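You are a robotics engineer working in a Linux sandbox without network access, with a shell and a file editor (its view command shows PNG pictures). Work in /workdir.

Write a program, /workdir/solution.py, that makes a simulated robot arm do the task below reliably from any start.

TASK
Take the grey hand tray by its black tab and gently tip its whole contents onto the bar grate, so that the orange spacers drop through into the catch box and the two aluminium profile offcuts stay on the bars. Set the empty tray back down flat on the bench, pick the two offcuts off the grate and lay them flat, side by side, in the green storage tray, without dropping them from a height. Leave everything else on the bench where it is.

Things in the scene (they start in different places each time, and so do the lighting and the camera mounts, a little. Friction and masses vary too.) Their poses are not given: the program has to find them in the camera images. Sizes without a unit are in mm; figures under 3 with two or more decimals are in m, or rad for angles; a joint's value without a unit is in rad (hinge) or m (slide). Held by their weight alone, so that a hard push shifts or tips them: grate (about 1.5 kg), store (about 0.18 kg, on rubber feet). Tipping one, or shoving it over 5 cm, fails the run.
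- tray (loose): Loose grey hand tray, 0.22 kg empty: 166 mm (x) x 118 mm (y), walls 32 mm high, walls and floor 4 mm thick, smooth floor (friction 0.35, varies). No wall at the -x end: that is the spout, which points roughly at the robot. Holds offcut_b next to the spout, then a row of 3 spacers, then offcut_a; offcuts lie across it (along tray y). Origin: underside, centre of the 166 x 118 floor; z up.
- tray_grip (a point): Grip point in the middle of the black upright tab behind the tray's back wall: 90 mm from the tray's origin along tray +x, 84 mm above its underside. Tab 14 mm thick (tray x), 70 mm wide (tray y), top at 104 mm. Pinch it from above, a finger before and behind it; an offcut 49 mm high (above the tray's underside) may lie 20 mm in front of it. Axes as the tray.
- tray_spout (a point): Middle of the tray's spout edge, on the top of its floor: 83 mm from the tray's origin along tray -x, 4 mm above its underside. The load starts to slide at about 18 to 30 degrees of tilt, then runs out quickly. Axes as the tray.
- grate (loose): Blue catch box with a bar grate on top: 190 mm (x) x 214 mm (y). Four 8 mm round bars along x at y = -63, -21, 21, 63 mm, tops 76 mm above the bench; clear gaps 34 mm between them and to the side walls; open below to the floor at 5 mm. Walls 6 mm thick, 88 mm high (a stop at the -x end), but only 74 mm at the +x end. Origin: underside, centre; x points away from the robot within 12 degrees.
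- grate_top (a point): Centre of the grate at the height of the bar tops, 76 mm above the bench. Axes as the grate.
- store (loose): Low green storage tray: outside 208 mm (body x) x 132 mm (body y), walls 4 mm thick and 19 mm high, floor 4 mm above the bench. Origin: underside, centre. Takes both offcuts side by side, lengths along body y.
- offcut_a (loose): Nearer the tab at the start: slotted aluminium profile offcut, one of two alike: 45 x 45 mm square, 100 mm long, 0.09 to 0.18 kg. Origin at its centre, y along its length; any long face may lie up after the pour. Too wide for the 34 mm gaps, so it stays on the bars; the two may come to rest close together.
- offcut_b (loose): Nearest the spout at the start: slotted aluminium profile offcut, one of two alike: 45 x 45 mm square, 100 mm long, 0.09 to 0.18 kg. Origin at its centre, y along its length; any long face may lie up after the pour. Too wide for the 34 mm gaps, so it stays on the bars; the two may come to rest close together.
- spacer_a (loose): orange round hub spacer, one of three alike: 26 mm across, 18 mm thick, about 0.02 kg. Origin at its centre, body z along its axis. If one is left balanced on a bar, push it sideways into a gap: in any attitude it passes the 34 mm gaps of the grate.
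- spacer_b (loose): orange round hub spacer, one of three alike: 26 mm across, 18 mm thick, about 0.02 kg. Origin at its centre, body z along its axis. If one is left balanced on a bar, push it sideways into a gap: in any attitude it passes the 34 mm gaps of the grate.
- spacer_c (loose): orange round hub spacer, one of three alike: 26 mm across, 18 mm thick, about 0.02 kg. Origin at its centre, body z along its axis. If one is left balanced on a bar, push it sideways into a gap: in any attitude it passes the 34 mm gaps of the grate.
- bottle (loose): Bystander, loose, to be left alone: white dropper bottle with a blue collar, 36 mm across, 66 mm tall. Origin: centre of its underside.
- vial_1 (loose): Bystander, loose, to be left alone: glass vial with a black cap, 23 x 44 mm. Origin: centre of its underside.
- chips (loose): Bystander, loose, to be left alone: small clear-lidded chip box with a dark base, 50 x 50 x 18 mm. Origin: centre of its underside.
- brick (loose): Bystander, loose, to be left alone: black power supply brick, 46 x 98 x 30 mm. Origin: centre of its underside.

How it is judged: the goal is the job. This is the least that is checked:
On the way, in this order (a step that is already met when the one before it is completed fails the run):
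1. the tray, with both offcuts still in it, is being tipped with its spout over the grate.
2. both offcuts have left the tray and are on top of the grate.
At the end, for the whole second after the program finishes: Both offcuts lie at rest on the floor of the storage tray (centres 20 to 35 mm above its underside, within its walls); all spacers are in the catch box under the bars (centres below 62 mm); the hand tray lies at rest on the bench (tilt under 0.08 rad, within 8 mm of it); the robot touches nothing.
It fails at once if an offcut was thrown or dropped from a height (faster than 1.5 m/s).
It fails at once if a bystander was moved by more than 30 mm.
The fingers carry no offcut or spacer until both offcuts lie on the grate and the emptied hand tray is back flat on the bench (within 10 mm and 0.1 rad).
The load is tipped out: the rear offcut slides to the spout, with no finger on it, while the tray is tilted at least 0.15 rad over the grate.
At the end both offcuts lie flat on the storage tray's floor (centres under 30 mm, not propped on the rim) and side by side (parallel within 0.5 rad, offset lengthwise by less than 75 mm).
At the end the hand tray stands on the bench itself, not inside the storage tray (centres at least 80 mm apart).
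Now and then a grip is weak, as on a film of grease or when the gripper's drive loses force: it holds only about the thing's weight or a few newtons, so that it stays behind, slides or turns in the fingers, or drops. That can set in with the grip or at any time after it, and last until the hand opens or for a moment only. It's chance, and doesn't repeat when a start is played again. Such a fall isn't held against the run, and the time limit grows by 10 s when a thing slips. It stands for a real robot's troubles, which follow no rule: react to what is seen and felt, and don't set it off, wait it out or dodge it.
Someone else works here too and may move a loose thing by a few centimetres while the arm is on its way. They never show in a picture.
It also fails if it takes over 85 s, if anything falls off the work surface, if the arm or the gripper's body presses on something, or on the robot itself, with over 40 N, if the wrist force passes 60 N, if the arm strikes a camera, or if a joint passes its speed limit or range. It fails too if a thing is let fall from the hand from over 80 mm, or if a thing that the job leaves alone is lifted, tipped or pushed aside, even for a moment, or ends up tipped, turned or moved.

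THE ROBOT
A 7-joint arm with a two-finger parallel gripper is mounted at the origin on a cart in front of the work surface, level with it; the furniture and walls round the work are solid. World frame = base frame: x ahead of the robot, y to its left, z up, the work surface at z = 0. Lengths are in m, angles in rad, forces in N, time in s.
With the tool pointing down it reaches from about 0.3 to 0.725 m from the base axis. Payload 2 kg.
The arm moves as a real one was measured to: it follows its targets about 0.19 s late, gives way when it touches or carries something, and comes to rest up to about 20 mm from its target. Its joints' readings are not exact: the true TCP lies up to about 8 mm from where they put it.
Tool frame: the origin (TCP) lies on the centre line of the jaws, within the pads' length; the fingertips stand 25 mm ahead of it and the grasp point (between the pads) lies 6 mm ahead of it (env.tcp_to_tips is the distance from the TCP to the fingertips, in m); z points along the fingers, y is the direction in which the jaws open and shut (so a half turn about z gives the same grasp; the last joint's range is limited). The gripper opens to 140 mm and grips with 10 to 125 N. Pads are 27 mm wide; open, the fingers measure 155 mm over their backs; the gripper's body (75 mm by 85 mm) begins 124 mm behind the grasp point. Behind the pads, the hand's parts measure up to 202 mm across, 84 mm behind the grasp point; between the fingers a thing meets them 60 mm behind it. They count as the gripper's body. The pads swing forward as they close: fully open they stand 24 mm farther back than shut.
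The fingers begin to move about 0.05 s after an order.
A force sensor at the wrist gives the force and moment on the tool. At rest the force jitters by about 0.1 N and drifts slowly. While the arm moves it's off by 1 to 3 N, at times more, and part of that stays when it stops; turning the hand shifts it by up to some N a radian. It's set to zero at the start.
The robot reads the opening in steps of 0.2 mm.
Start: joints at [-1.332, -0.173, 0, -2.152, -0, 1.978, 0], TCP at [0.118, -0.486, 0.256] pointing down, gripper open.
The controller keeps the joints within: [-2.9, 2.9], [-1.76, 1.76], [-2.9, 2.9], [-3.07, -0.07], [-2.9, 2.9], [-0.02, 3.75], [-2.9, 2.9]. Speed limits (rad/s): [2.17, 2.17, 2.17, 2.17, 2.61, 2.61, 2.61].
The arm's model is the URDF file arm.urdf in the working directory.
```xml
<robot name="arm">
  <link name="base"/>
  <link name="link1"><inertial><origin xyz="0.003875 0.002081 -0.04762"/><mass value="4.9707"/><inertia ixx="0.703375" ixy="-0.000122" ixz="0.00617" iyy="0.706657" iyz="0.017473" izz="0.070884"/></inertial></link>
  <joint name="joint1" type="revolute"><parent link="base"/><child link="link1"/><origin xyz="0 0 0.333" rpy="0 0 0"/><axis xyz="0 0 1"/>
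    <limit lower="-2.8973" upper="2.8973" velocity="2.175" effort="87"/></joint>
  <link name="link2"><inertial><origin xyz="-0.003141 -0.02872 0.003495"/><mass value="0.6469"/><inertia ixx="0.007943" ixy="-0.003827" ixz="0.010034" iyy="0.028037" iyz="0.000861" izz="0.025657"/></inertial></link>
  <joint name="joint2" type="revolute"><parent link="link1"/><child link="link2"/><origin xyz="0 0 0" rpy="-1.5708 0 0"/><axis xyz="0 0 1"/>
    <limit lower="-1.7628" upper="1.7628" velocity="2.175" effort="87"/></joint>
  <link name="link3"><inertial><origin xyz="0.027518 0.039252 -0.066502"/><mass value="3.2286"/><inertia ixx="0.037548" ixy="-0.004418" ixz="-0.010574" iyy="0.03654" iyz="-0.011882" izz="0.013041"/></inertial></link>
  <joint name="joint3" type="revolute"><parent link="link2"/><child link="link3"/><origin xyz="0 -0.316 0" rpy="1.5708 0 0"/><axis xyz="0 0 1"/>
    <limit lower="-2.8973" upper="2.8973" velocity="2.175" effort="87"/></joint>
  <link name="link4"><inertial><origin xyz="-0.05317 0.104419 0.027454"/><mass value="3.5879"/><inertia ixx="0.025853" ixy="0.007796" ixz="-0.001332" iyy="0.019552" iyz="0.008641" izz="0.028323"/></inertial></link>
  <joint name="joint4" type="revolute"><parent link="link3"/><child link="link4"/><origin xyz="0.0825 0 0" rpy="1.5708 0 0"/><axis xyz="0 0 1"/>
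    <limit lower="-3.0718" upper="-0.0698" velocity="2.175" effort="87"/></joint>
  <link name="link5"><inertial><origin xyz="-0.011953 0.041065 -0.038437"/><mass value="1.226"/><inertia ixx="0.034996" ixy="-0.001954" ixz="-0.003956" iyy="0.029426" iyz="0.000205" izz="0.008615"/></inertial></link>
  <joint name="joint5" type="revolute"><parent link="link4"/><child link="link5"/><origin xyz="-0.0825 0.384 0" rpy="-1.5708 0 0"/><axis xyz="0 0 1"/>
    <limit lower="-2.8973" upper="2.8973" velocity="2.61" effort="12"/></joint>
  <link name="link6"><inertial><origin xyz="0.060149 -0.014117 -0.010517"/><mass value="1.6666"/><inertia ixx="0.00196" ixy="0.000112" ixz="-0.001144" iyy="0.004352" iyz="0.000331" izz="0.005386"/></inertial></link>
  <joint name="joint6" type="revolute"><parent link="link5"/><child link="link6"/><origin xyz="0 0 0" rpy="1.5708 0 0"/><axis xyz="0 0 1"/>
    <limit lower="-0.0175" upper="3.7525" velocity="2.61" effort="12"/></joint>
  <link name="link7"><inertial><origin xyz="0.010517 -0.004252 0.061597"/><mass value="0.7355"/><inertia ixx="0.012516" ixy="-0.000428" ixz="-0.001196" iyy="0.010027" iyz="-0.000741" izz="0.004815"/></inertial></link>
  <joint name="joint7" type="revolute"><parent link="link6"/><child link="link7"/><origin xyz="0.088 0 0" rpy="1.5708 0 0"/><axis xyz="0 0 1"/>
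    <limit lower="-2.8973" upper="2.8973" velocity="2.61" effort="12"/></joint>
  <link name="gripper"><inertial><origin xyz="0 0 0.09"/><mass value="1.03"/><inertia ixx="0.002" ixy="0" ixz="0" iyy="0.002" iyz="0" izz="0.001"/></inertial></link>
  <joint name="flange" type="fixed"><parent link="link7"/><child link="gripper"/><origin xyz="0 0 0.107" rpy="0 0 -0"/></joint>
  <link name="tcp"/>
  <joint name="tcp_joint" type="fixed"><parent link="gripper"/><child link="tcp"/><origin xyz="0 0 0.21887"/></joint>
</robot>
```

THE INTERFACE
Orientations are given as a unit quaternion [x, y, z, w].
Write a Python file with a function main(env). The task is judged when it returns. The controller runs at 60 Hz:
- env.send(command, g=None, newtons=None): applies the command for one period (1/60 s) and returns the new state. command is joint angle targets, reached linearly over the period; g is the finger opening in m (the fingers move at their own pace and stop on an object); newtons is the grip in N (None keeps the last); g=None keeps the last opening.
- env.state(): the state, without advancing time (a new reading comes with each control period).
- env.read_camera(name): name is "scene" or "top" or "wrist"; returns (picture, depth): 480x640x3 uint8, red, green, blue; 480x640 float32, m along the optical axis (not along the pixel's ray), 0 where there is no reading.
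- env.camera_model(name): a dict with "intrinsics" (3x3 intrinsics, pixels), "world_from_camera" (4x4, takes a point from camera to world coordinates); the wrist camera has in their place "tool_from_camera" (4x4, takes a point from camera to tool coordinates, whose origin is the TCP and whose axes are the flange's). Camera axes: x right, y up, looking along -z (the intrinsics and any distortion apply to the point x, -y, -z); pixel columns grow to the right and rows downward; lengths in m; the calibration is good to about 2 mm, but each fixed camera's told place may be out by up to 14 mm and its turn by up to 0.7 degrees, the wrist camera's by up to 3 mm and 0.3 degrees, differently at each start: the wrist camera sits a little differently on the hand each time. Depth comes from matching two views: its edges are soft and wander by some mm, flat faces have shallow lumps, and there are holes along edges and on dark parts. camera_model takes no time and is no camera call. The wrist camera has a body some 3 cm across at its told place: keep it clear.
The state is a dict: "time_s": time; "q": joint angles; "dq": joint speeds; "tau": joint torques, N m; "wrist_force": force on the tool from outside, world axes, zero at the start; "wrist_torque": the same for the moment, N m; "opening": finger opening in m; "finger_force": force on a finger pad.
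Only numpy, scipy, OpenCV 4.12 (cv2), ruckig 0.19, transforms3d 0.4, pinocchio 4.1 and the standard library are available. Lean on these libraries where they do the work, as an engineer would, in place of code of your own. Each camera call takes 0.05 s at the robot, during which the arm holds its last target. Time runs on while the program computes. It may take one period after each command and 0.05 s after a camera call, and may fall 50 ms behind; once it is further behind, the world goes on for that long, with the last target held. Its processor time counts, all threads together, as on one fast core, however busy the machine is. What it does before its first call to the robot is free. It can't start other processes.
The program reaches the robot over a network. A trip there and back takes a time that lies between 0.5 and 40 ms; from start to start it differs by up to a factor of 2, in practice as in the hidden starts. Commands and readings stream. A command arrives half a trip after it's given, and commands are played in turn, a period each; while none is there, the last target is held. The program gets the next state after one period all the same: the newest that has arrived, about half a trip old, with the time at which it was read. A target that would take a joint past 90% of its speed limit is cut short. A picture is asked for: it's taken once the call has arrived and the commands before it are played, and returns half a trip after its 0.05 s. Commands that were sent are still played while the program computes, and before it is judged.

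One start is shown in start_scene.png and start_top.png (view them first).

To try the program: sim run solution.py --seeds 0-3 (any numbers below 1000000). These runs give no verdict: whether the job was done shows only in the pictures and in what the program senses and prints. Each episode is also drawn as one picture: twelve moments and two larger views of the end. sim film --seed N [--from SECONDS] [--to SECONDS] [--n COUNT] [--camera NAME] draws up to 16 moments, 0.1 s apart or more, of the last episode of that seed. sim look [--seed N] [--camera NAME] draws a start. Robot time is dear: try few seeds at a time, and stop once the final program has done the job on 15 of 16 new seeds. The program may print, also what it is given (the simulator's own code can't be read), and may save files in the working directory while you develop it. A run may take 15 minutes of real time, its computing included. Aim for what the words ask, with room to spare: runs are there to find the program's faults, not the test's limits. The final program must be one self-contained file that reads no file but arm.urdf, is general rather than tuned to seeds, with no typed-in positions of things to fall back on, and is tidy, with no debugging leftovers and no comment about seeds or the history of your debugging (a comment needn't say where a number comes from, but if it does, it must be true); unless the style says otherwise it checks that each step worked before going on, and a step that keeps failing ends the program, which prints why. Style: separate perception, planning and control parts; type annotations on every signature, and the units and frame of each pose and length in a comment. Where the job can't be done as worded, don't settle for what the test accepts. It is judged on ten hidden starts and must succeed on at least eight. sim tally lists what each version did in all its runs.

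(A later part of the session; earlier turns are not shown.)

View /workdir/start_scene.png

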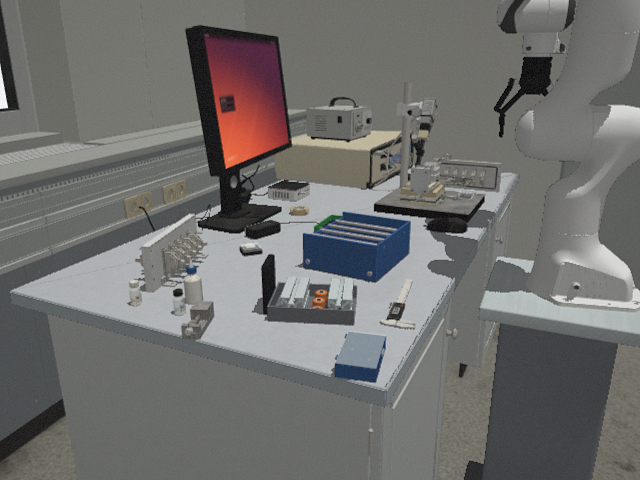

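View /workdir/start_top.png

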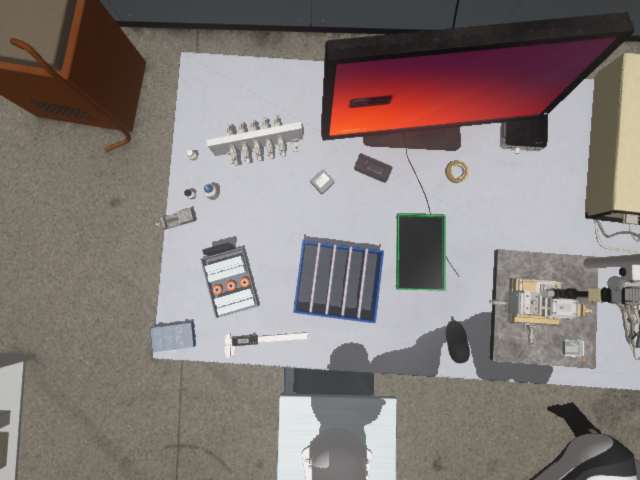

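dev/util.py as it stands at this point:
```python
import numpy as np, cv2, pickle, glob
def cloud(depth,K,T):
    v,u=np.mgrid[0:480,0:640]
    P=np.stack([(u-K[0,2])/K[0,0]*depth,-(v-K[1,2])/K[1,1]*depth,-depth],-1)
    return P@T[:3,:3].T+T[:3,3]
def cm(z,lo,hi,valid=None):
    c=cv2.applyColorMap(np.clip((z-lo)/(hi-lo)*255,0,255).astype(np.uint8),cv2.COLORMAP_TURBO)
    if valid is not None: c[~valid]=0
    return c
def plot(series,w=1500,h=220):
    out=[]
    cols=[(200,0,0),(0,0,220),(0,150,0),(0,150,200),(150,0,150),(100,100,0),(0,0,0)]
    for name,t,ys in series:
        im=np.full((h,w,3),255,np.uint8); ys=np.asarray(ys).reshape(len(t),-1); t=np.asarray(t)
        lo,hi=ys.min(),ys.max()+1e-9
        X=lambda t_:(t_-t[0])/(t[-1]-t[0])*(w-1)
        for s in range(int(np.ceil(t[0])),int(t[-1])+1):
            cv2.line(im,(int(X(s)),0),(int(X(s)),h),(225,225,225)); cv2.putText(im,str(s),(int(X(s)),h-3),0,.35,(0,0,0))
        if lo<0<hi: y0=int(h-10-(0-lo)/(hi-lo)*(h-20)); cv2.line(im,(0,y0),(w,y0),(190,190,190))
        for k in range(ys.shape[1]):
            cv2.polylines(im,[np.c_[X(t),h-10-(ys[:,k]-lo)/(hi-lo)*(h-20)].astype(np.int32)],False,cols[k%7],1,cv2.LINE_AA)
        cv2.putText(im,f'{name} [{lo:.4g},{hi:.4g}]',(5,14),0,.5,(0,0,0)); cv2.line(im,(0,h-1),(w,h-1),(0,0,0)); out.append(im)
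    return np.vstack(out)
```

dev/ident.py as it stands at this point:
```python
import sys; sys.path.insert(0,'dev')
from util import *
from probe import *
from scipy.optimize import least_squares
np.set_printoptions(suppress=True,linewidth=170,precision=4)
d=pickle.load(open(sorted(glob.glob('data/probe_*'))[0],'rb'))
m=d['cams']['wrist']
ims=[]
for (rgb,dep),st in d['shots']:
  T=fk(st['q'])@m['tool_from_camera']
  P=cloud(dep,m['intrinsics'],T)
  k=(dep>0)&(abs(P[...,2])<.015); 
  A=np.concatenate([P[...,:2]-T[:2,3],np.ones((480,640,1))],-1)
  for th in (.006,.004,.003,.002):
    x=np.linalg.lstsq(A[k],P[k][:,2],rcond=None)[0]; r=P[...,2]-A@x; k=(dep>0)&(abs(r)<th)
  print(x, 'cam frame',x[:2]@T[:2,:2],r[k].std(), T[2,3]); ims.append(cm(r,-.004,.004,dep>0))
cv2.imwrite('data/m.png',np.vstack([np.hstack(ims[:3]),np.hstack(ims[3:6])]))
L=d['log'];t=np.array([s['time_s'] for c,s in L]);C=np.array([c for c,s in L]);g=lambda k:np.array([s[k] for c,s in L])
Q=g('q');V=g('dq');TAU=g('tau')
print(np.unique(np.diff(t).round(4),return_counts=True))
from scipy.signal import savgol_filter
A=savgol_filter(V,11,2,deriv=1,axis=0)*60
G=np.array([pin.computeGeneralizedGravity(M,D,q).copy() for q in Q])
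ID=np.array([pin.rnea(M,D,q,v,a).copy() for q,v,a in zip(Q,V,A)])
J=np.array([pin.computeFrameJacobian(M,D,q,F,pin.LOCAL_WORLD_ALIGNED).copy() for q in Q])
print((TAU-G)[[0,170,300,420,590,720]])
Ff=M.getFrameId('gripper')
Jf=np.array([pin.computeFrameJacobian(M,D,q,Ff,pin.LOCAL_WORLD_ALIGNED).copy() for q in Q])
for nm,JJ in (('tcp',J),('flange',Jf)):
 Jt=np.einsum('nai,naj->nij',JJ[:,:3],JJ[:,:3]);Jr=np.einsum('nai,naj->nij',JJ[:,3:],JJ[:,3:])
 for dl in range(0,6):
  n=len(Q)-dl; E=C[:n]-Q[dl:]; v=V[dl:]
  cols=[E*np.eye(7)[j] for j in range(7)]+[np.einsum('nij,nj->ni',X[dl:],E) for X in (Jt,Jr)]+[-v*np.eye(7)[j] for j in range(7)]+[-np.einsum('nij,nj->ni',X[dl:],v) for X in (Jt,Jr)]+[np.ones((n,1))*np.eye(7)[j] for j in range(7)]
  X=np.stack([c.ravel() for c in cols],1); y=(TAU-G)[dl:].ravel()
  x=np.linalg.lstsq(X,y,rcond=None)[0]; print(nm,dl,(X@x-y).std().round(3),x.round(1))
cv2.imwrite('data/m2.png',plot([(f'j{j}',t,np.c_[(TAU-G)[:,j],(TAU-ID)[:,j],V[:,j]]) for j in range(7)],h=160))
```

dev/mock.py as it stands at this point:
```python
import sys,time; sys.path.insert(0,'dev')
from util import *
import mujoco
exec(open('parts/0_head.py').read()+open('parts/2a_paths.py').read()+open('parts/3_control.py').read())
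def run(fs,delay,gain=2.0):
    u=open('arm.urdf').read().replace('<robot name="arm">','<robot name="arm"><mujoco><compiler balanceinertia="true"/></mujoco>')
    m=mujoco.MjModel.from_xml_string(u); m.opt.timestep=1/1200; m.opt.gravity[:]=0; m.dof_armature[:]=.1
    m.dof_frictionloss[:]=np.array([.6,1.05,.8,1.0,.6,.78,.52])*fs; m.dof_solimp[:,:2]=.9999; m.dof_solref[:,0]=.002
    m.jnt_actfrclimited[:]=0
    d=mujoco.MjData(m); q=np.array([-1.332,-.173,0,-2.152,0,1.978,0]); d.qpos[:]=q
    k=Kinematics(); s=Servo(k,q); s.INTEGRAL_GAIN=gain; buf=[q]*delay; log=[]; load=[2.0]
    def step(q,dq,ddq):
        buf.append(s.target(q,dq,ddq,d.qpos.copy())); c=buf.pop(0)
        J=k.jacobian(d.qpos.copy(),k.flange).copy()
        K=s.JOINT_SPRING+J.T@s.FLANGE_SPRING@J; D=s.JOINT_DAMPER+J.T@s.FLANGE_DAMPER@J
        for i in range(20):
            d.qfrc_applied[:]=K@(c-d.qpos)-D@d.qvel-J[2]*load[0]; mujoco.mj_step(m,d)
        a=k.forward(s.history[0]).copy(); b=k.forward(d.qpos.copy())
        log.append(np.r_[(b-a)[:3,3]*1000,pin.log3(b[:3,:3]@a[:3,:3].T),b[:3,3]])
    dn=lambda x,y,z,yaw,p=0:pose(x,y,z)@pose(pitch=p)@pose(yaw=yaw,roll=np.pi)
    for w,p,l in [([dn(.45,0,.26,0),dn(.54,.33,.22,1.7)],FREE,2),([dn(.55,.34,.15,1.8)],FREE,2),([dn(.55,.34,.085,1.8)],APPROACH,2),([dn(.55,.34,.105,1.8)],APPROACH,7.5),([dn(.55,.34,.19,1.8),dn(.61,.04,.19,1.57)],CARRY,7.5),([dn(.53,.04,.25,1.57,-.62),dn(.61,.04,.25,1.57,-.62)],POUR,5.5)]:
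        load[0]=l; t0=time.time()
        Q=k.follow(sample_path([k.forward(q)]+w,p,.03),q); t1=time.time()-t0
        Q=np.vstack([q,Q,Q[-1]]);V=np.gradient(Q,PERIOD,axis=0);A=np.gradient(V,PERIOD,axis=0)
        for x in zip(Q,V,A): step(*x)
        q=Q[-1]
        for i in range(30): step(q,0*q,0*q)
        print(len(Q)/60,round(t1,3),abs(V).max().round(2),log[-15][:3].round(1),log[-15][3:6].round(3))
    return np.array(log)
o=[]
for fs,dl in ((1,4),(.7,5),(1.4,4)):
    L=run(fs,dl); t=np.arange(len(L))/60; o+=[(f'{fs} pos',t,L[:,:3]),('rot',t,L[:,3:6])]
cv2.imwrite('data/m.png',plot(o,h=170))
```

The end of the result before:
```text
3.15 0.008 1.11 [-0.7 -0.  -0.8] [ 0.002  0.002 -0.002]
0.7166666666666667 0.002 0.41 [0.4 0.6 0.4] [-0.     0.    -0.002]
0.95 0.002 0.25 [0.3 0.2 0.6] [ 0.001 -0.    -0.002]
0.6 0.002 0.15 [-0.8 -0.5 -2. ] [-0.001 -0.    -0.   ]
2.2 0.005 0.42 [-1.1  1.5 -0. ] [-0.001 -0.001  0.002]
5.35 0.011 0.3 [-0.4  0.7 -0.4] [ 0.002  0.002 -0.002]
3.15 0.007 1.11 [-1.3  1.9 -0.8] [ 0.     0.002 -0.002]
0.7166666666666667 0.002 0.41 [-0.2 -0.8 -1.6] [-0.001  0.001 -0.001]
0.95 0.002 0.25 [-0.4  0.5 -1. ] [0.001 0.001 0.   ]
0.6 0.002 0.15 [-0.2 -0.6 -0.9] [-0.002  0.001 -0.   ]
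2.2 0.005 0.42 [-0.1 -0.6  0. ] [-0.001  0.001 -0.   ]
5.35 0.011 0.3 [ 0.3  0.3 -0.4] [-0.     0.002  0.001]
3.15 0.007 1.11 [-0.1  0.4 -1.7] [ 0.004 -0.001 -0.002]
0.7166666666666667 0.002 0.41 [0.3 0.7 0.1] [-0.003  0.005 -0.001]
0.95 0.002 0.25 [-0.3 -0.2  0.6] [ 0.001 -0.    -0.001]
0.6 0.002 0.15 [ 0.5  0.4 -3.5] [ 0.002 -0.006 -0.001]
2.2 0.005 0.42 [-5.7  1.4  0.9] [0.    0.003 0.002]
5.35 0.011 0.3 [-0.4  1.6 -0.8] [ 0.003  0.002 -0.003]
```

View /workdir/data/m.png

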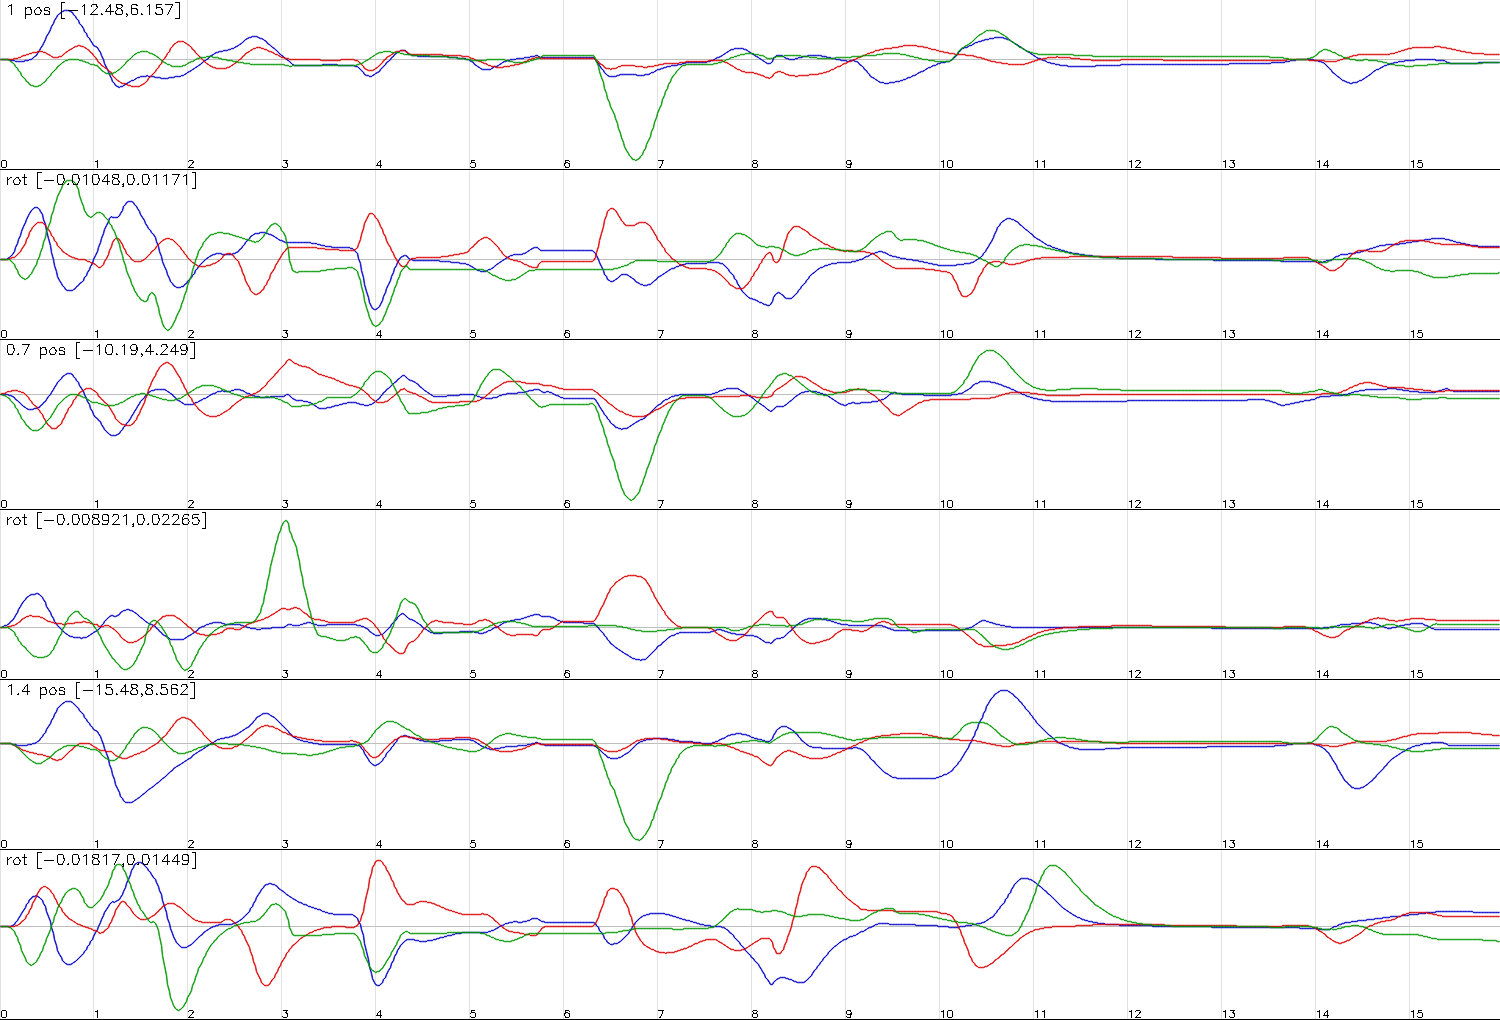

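```bash
cd /workdir; cat > parts/1_perception.py <<'E'
# ======================================================================================
# The things (m, each in its own frame)
# ======================================================================================

def box(x: tuple[float, float], y: tuple[float, float], z: tuple[float, float]) -> Array:
    """Low and high corner (2, 3; m) of a box from its extents in mm."""
    return np.array([x, y, z], float).T / 1000


def walls(x: float, y: float, thickness: float, z: tuple[float, float]) -> list[Array]:
    """The +y, -y, +x and -x walls of an open box with outer half sizes `x`, `y` (all in mm)."""
    return [box((-x, x), (y - thickness, y), z), box((-x, x), (-y, thickness - y), z),
            box((x - thickness, x), (-y, y), z), box((-x, thickness - x), (-y, y), z)]


TRAY = [*walls(83, 59, 4, (0, 32))[:3], box((-83, 83), (-59, 59), (0, 4)),
        box((83, 97), (-35, 35), (0, 104))]
TRAY_LOAD = box((-83, 79), (-52, 52), (49, 49))   # where the offcuts' tops may be
TRAY_BOUNDS = box((-83, 97), (-59, 59), (0, 104))
TAB_TOP = pose(x=0.090, z=0.104)                  # tray_from_tab_top
SPOUT = pose(x=-0.083)                            # tray_from_spout, on the underside

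GRATE = walls(95, 107, 6, (0, 88))
GRATE_BOUNDS = box((-95, 95), (-107, 107), (0, 88))
BAR_TOP = 0.076
BAR_Y = np.array([-0.063, -0.021, 0.021, 0.063])

STORE = walls(104, 66, 4, (0, 19))
STORE_BOUNDS = box((-104, 104), (-66, 66), (0, 19))
STORE_FLOOR = 0.004

# Four corner ribs round a core: every long face has a slot down its middle.
OFFCUT = [box(x, (-50, 50), z) for x in ((-22.5, -5), (5, 22.5)) for z in ((-22.5, -5), (5, 22.5))]
OFFCUT.append(box((-12, 12), (-50, 50), (-12, 12)))
OFFCUT_BOUNDS = box((-22.5, 22.5), (-50, 50), (-22.5, 22.5))
OFFCUT_HALF = 0.0225

SPACER_RADIUS = 0.013


# ======================================================================================
# Perception
# ======================================================================================

@dataclass
class View:
    """One picture as world points (n, 3; m) with a colour class for each."""
    points: Array
    camera: Pose
    blue: Mask
    green: Mask
    orange: Mask
    black: Mask

    @property
    def grey(self) -> Mask:
        return ~(self.blue | self.green | self.orange | self.black)

    @property
    def height(self) -> Array:
        return self.points[:, 2]


def unproject(depth: Array, intrinsics: Array) -> Array:
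    """Camera-frame point (rows, columns, 3; m) of every pixel."""
    rows, columns = np.indices(depth.shape, dtype=np.float32, sparse=True)
    (fx, _, cx), (_, fy, cy), _ = intrinsics.astype(np.float32)
    return np.dstack([(columns - cx) / fx * depth, (cy - rows) / fy * depth, -depth])


def levelling(points: Array, pivot: Array) -> Pose:
    """The turn about `pivot` and the lift that put the bench in `points` (world, m) at z = 0."""
    sample = points[::max(1, len(points) // 4000)].astype(float) - [pivot[0], pivot[1], 0.0]
    sample = sample[(np.abs(sample[:, 2]) < 0.04) & (np.hypot(*sample[:, :2].T) < 0.5)]
    if len(sample) < 200:
        raise Failure("the bench is not in the picture")
    basis = np.c_[sample[:, :2], np.ones(len(sample))]
    plane = np.array([0.0, 0.0, np.median(sample[:, 2])])
    for band in (0.012, 0.008, 0.005, 0.003, 0.002, 0.002):
        on_bench = np.abs(sample[:, 2] - basis @ plane) < band
        plane = np.linalg.lstsq(basis[on_bench], sample[on_bench, 2], rcond=None)[0]
    turn = pose(pitch=np.arctan(plane[0]), roll=-np.arctan(plane[1]))
    return pose(*(pivot - [0.0, 0.0, plane[2]])) @ turn @ pose(*-pivot)


def make_view(picture: NDArray[np.uint8], depth: Array, intrinsics: Array, camera: Pose,
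              tool: Pose | None = None) -> tuple[View, Pose]:
    """A picture levelled on the bench, and the world-frame correction that levelled it.

    With `tool` (the TCP's world pose, for the wrist camera) the gripper is cut out.
    """
    hue, saturation, value = cv2.split(cv2.cvtColor(picture, cv2.COLOR_RGB2HSV))
    vivid = (saturation > 110) & (value > 35)
    blue = vivid & (hue >= 100) & (hue <= 125)
    green = vivid & (hue >= 50) & (hue <= 85)
    orange = (saturation > 130) & (value > 70) & (hue >= 4) & (hue <= 21)
    black = (value < 55) & ~(blue | green)

    local = unproject(depth, intrinsics)
    keep = (depth > 0) & (depth < 1.6)
    pivot = camera[:3, 3] * [1.0, 1.0, 0.0]
    if tool is not None:
        pivot = tool[:3, 3]
        ahead = cv2.transform(local, (inverse(tool) @ camera)[2:3])  # m past the TCP
        gripper = (keep & black & (ahead < 0.028)).astype(np.uint8)
        gripper = cv2.morphologyEx(gripper, cv2.MORPH_OPEN, np.ones((2, 2), np.uint8))
        keep &= cv2.dilate(gripper, np.ones((13, 13), np.uint8)) == 0
    correction = levelling(transform(camera, local[::5, ::5][keep[::5, ::5]]), pivot)
    camera = correction @ camera
    world = cv2.transform(local, camera[:3])
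    index = np.flatnonzero(keep & (world[..., 2] > 0.002) & (world[..., 2] < 0.3))
    classes = (mask.ravel()[index] for mask in (blue, green, orange, black))
    return View(world.reshape(-1, 3)[index], camera, *classes), correction


def thinned(points: Array, count: int) -> Array:
    """At most `count` of the points, evenly picked."""
    return points[np.linspace(0, len(points) - 1, min(count, len(points))).astype(int)].astype(float)


def clusters(points: Array, cell: float) -> list[Array]:
    """World points (m) in groups that touch on a ground grid of `cell` (m), largest first."""
    if len(points) == 0:
        return []
    cells = ((points[:, :2] - points[:, :2].min(axis=0)) / cell).astype(int)
    grid = np.zeros(cells.max(axis=0) + 1, np.uint8)
    grid[cells[:, 0], cells[:, 1]] = 1
    labels = cv2.connectedComponents(grid)[1][cells[:, 0], cells[:, 1]]
    sizes = np.bincount(labels)
    return [points[labels == label] for label in np.argsort(-sizes)[:12] if sizes[label] > 0]


def near(points: Array, centre: Array, radius: float) -> Mask:
    """Which world points are within `radius` (m) of `centre`, seen from above."""
    return np.hypot(points[:, 0] - centre[0], points[:, 1] - centre[1]) < radius


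def visible_faces(boxes: Sequence[Array], eye: Array) -> Array:
    """The faces (n, 2, 3; m; flat boxes) of `boxes` that look towards `eye`, in their frame."""
    faces = []
    for corners in boxes:
        for axis in range(3):
            for side, sign in enumerate((-1, 1)):
                if sign * (eye[axis] - corners[side, axis]) > 0:
                    faces.append(corners.copy())
                    faces[-1][:, axis] = corners[side, axis]
    return np.array(faces)


def fit(boxes: Sequence[Array], points: Array, guess: Pose, camera: Pose, flat: bool,
        scales: Sequence[float] = (0.008, 0.004, 0.002)) -> tuple[Pose, float]:
    """Robust closest-point fit of a thing made of `boxes` to world `points` (m).

    A `flat` thing only shifts and turns on its support. `scales` (m) are the falling distances
    beyond which a point counts as a stray. Returns the pose and the share of points within 3 mm.
    """
    points = thinned(points, 700)
    free = [0, 1, 5] if flat else list(range(6))
    damping = np.diag(np.array([1.0, 1.0, 1.0, 1e-3, 1e-3, 1e-3])[free])
    for scale in scales:
        faces = visible_faces(boxes, transform(inverse(guess), camera[:3, 3]))
        for _ in range(6):
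            local = transform(inverse(guess), points)
            offsets = local[:, None] - np.clip(local[:, None], faces[:, 0], faces[:, 1])
            nearest = np.einsum("nfk,nfk->nf", offsets, offsets).argmin(axis=1)
            offset = offsets[np.arange(len(local)), nearest]
            distance = np.linalg.norm(offset, axis=1)
            normal = offset / (distance[:, None] + 1e-9)
            jac = np.c_[normal, np.cross(local, normal)][:, free]
            weighted = jac.T / (1 + (distance / scale) ** 2) ** 2
            step = np.zeros(6)
            step[free] = np.linalg.solve(weighted @ jac + damping, weighted @ distance)
            guess = guess @ pin.exp6(step).homogeneous
            if np.abs(step[:3]).max() < 1e-4 and np.abs(step[3:]).max() < 1e-3:
                break
    return guess, float(np.mean(distance < 0.003))


def outline(points: Array, long_axis: int) -> Pose:
    """Pose on the bench of the rectangle round `points`, with its x away from the robot."""
    centre, size, degrees = cv2.minAreaRect(points[:, :2].astype(np.float32))
    yaw = np.radians(degrees) + (np.pi / 2 if int(size[1] > size[0]) != long_axis else 0.0)
    return pose(*centre, yaw=(yaw + np.pi / 2) % np.pi - np.pi / 2)


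def survey(view: View) -> tuple[Array, Pose, Pose]:
    """Rough places from the top camera: the middle of the tray's load (m), grate and store."""
    reach = np.hypot(view.points[:, 0], view.points[:, 1])
    usable = (reach > 0.25) & (reach < 0.76) & (view.height < 0.12)
    found = []
    for name, colour, cell in (("spacers", view.orange, 0.025), ("grate", view.blue, 0.02),
                               ("store", view.green, 0.025)):
        groups = clusters(view.points[usable & colour], cell)
        if not groups or len(groups[0]) < 20:
            raise Failure(f"the top camera does not show the {name}")
        found.append(groups)
    load = np.median(found[0][0], axis=0)
    rim = max(found[1], key=lambda group: np.ptp(group[:, 0]) * np.ptp(group[:, 1]))
    grate = outline(rim, long_axis=1)
    grate[:3, :3] = pose(yaw=(yaw_of(grate) + np.pi / 4) % (np.pi / 2) - np.pi / 4)[:3, :3]
    return load, grate, outline(found[2][0], long_axis=0)


def locate_box(boxes: Sequence[Array], points: Array, guess: Pose, camera: Pose) -> Pose | None:
    """Pose of the grate or the store from the points of its walls, a few cm from `guess`."""
    points = points[near(points, guess[:3, 3], 0.21)]
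    if len(points) < 150:
        return None
    found, share = fit(boxes, points, guess, camera, True, (0.05, 0.025, 0.01, 0.004))
    return found if share > 0.6 else None


def locate_grate(view: View, guess: Pose) -> Pose | None:
    return locate_box(GRATE, view.points[view.blue & (view.height > 0.045)], guess, view.camera)


def locate_store(view: View, guess: Pose) -> Pose | None:
    return locate_box(STORE, view.points[view.green & (view.height < 0.03)], guess, view.camera)


def track_tray(view: View, guess: Pose) -> tuple[Pose, float]:
    """The tray's pose close to `guess`, and how well it fits (0 to 1)."""
    usable = view.points[(view.grey | view.black) & near(view.points, guess[:3, 3], 0.16)]
    share = 0.0
    for margin, scales in ((0.015, (0.012, 0.006)), (0.004, (0.004, 0.002))):
        points = usable[within(usable, guess, TRAY_BOUNDS[0] - [margin, margin, margin - 0.004],
                               TRAY_BOUNDS[1] + margin)]
        if len(points) < 1500:
            return guess, 0.0
        guess, share = fit([*TRAY, TRAY_LOAD], points, guess, view.camera, False, scales)
    return guess, share


def find_tray(view: View, around: Array) -> Pose | None:
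    """The tray's pose, found by its black tab within 0.25 m of the world point `around`."""
    dark = view.points[view.black & (view.height > 0.06) & near(view.points, around, 0.25)]
    best, best_share = None, 0.55
    for tab in clusters(dark, 0.006)[:3]:
        top = tab[tab[:, 2] > np.percentile(tab[:, 2], 95) - 0.012]
        if len(top) < 60:
            continue
        tab_top = at_height(outline(top, long_axis=1), float(np.percentile(top[:, 2], 70)))
        for pitch in (0.0, -0.3, 0.3, -0.6, 0.6):
            found, share = track_tray(view, tab_top @ pose(pitch=pitch) @ inverse(TAB_TOP))
            if share > best_share and difference(found @ TAB_TOP, tab_top)[0] < 0.025:
                best, best_share = found, share
            if best_share > 0.7:
                return best
    return best


E
cat > dev/p1.py <<'E'
import sys,time; sys.path.insert(0,'dev')
from util import *
exec(''.join(open(f).read() for f in sorted(glob.glob('parts/[0-3]*'))))
np.set_printoptions(suppress=True,linewidth=170,precision=4)
def sp(T): return None if T is None else np.r_[T[:3,3],pin.rpy.matrixToRpy(T[:3,:3])]
def draw(im,boxes,T,cam,K,col=(0,0,255)):
    if T is None: return
    for b in boxes:
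        c=np.array([[b[i,0],b[j,1],b[k,2]] for i in (0,1) for j in (0,1) for k in (0,1)])
        p=transform(inverse(cam)@T,c); uv=np.c_[K[0,2]+K[0,0]*p[:,0]/-p[:,2],K[1,2]-K[1,1]*p[:,1]/-p[:,2]]
        for a in range(8):
            for m in (1,2,4):
                if not a&m: cv2.line(im,tuple((uv[a]*16).astype(int).tolist()),tuple((uv[a|m]*16).astype(int).tolist()),col,1,cv2.LINE_AA,4)
if __name__=='__main__':
  d=pickle.load(open(sorted(glob.glob('data/probe_*'))[0],'rb'))
  k=Kinematics(); m=d['cams']['top']
  t=time.time(); v,_=make_view(*d['top'],m['intrinsics'],m['world_from_camera']); load,g,s=survey(v); print(time.time()-t,load,sp(g),sp(s))
  m=d['cams']['wrist']; ims=[]
  for (rgb,dep),st in d['shots'][:6]:
    T=k.forward(st['q']); t=time.time()
    v,c=make_view(rgb,dep,m['intrinsics'],T@m['tool_from_camera'],T); t1=time.time()
    G=locate_grate(v,g@pose(.03,-.03)); t2=time.time(); S=locate_store(v,s@pose(.03,.02,0,.1)); t3=time.time(); R=find_tray(v,load); t4=time.time()
    print(np.diff([t,t1,t2,t3,t4]),sp(G),sp(S),sp(R),R is not None and track_tray(v,R)[1],sep='\n  ')
    im=rgb[...,::-1].copy(); K=m['intrinsics']; draw(im,GRATE,G,v.camera,K); draw(im,STORE,S,v.camera,K); draw(im,TRAY,R,v.camera,K); ims.append(im)
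    P=transform(m['tool_from_camera'],unproject(dep,K)); kk=(dep>0)&(rgb.max(2)<40)&(P[...,2]<.04); kk=cv2.erode(kk.astype(np.uint8),np.ones((3,3)))>0
    print('  tips',st['opening'],np.percentile(P[kk][:,2],99.95))
  cv2.imwrite('data/m.png',np.vstack([np.hstack(ims[:3]),np.hstack(ims[3:6])]))
E
OMP_NUM_THREADS=1 python dev/p1.py
```

View /workdir/data/m.png

```text
0.02708292007446289 [0.4626 0.3321 0.0168] [ 0.4937  0.0174  0.      0.      0.     -0.2049] [ 0.5675 -0.209   0.      0.     -0.      0.0449]
[0.0149 0.0057 0.0048 0.0008]
  [ 0.4918  0.0138  0.      0.      0.     -0.2079]
  [ 0.5649 -0.2163  0.      0.     -0.      0.0403]
  None
  False
  tips 0.140033 -0.005516445510149538
[0.0127 0.006  0.0051 0.0718]
  [ 0.4926  0.0142  0.      0.      0.     -0.2034]
  [ 0.5657 -0.2162  0.      0.     -0.      0.0441]
  [ 0.4714  0.3281 -0.0003  0.0031  0.0025 -0.0131]
  0.6471428571428571
  tips 0.140033 -0.004616653091763776
[0.01   0.0056 0.0059 0.0008]
  [ 0.4922  0.0148  0.      0.      0.     -0.2041]
  [ 0.5649 -0.215   0.      0.     -0.      0.0438]
  None
  False
  tips 0.140033 -0.005089847680588738
[0.0116 0.0057 0.0002 0.0794]
  [ 0.4833  0.0158  0.      0.      0.     -0.2051]
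  None
  [ 0.4678  0.3285 -0.0001  0.0004 -0.0003 -0.0106]
  0.68
  tips 0.060114 0.010851408206567688
[0.0087 0.0004 0.0002 0.0792]
  None
  None
  [ 0.4662  0.3289 -0.0002 -0.0025  0.0008 -0.0188]
  0.6928571428571428
  tips 0.060114 0.039477344694326046
[0.0115 0.0064 0.0003 0.0747]
  [ 0.49    0.016   0.      0.      0.     -0.2133]
  None
  [ 0.4693  0.3258 -0.0001  0.0001  0.0008 -0.0203]
  0.6842857142857143
  tips 0.01398 0.015812605744364466
```

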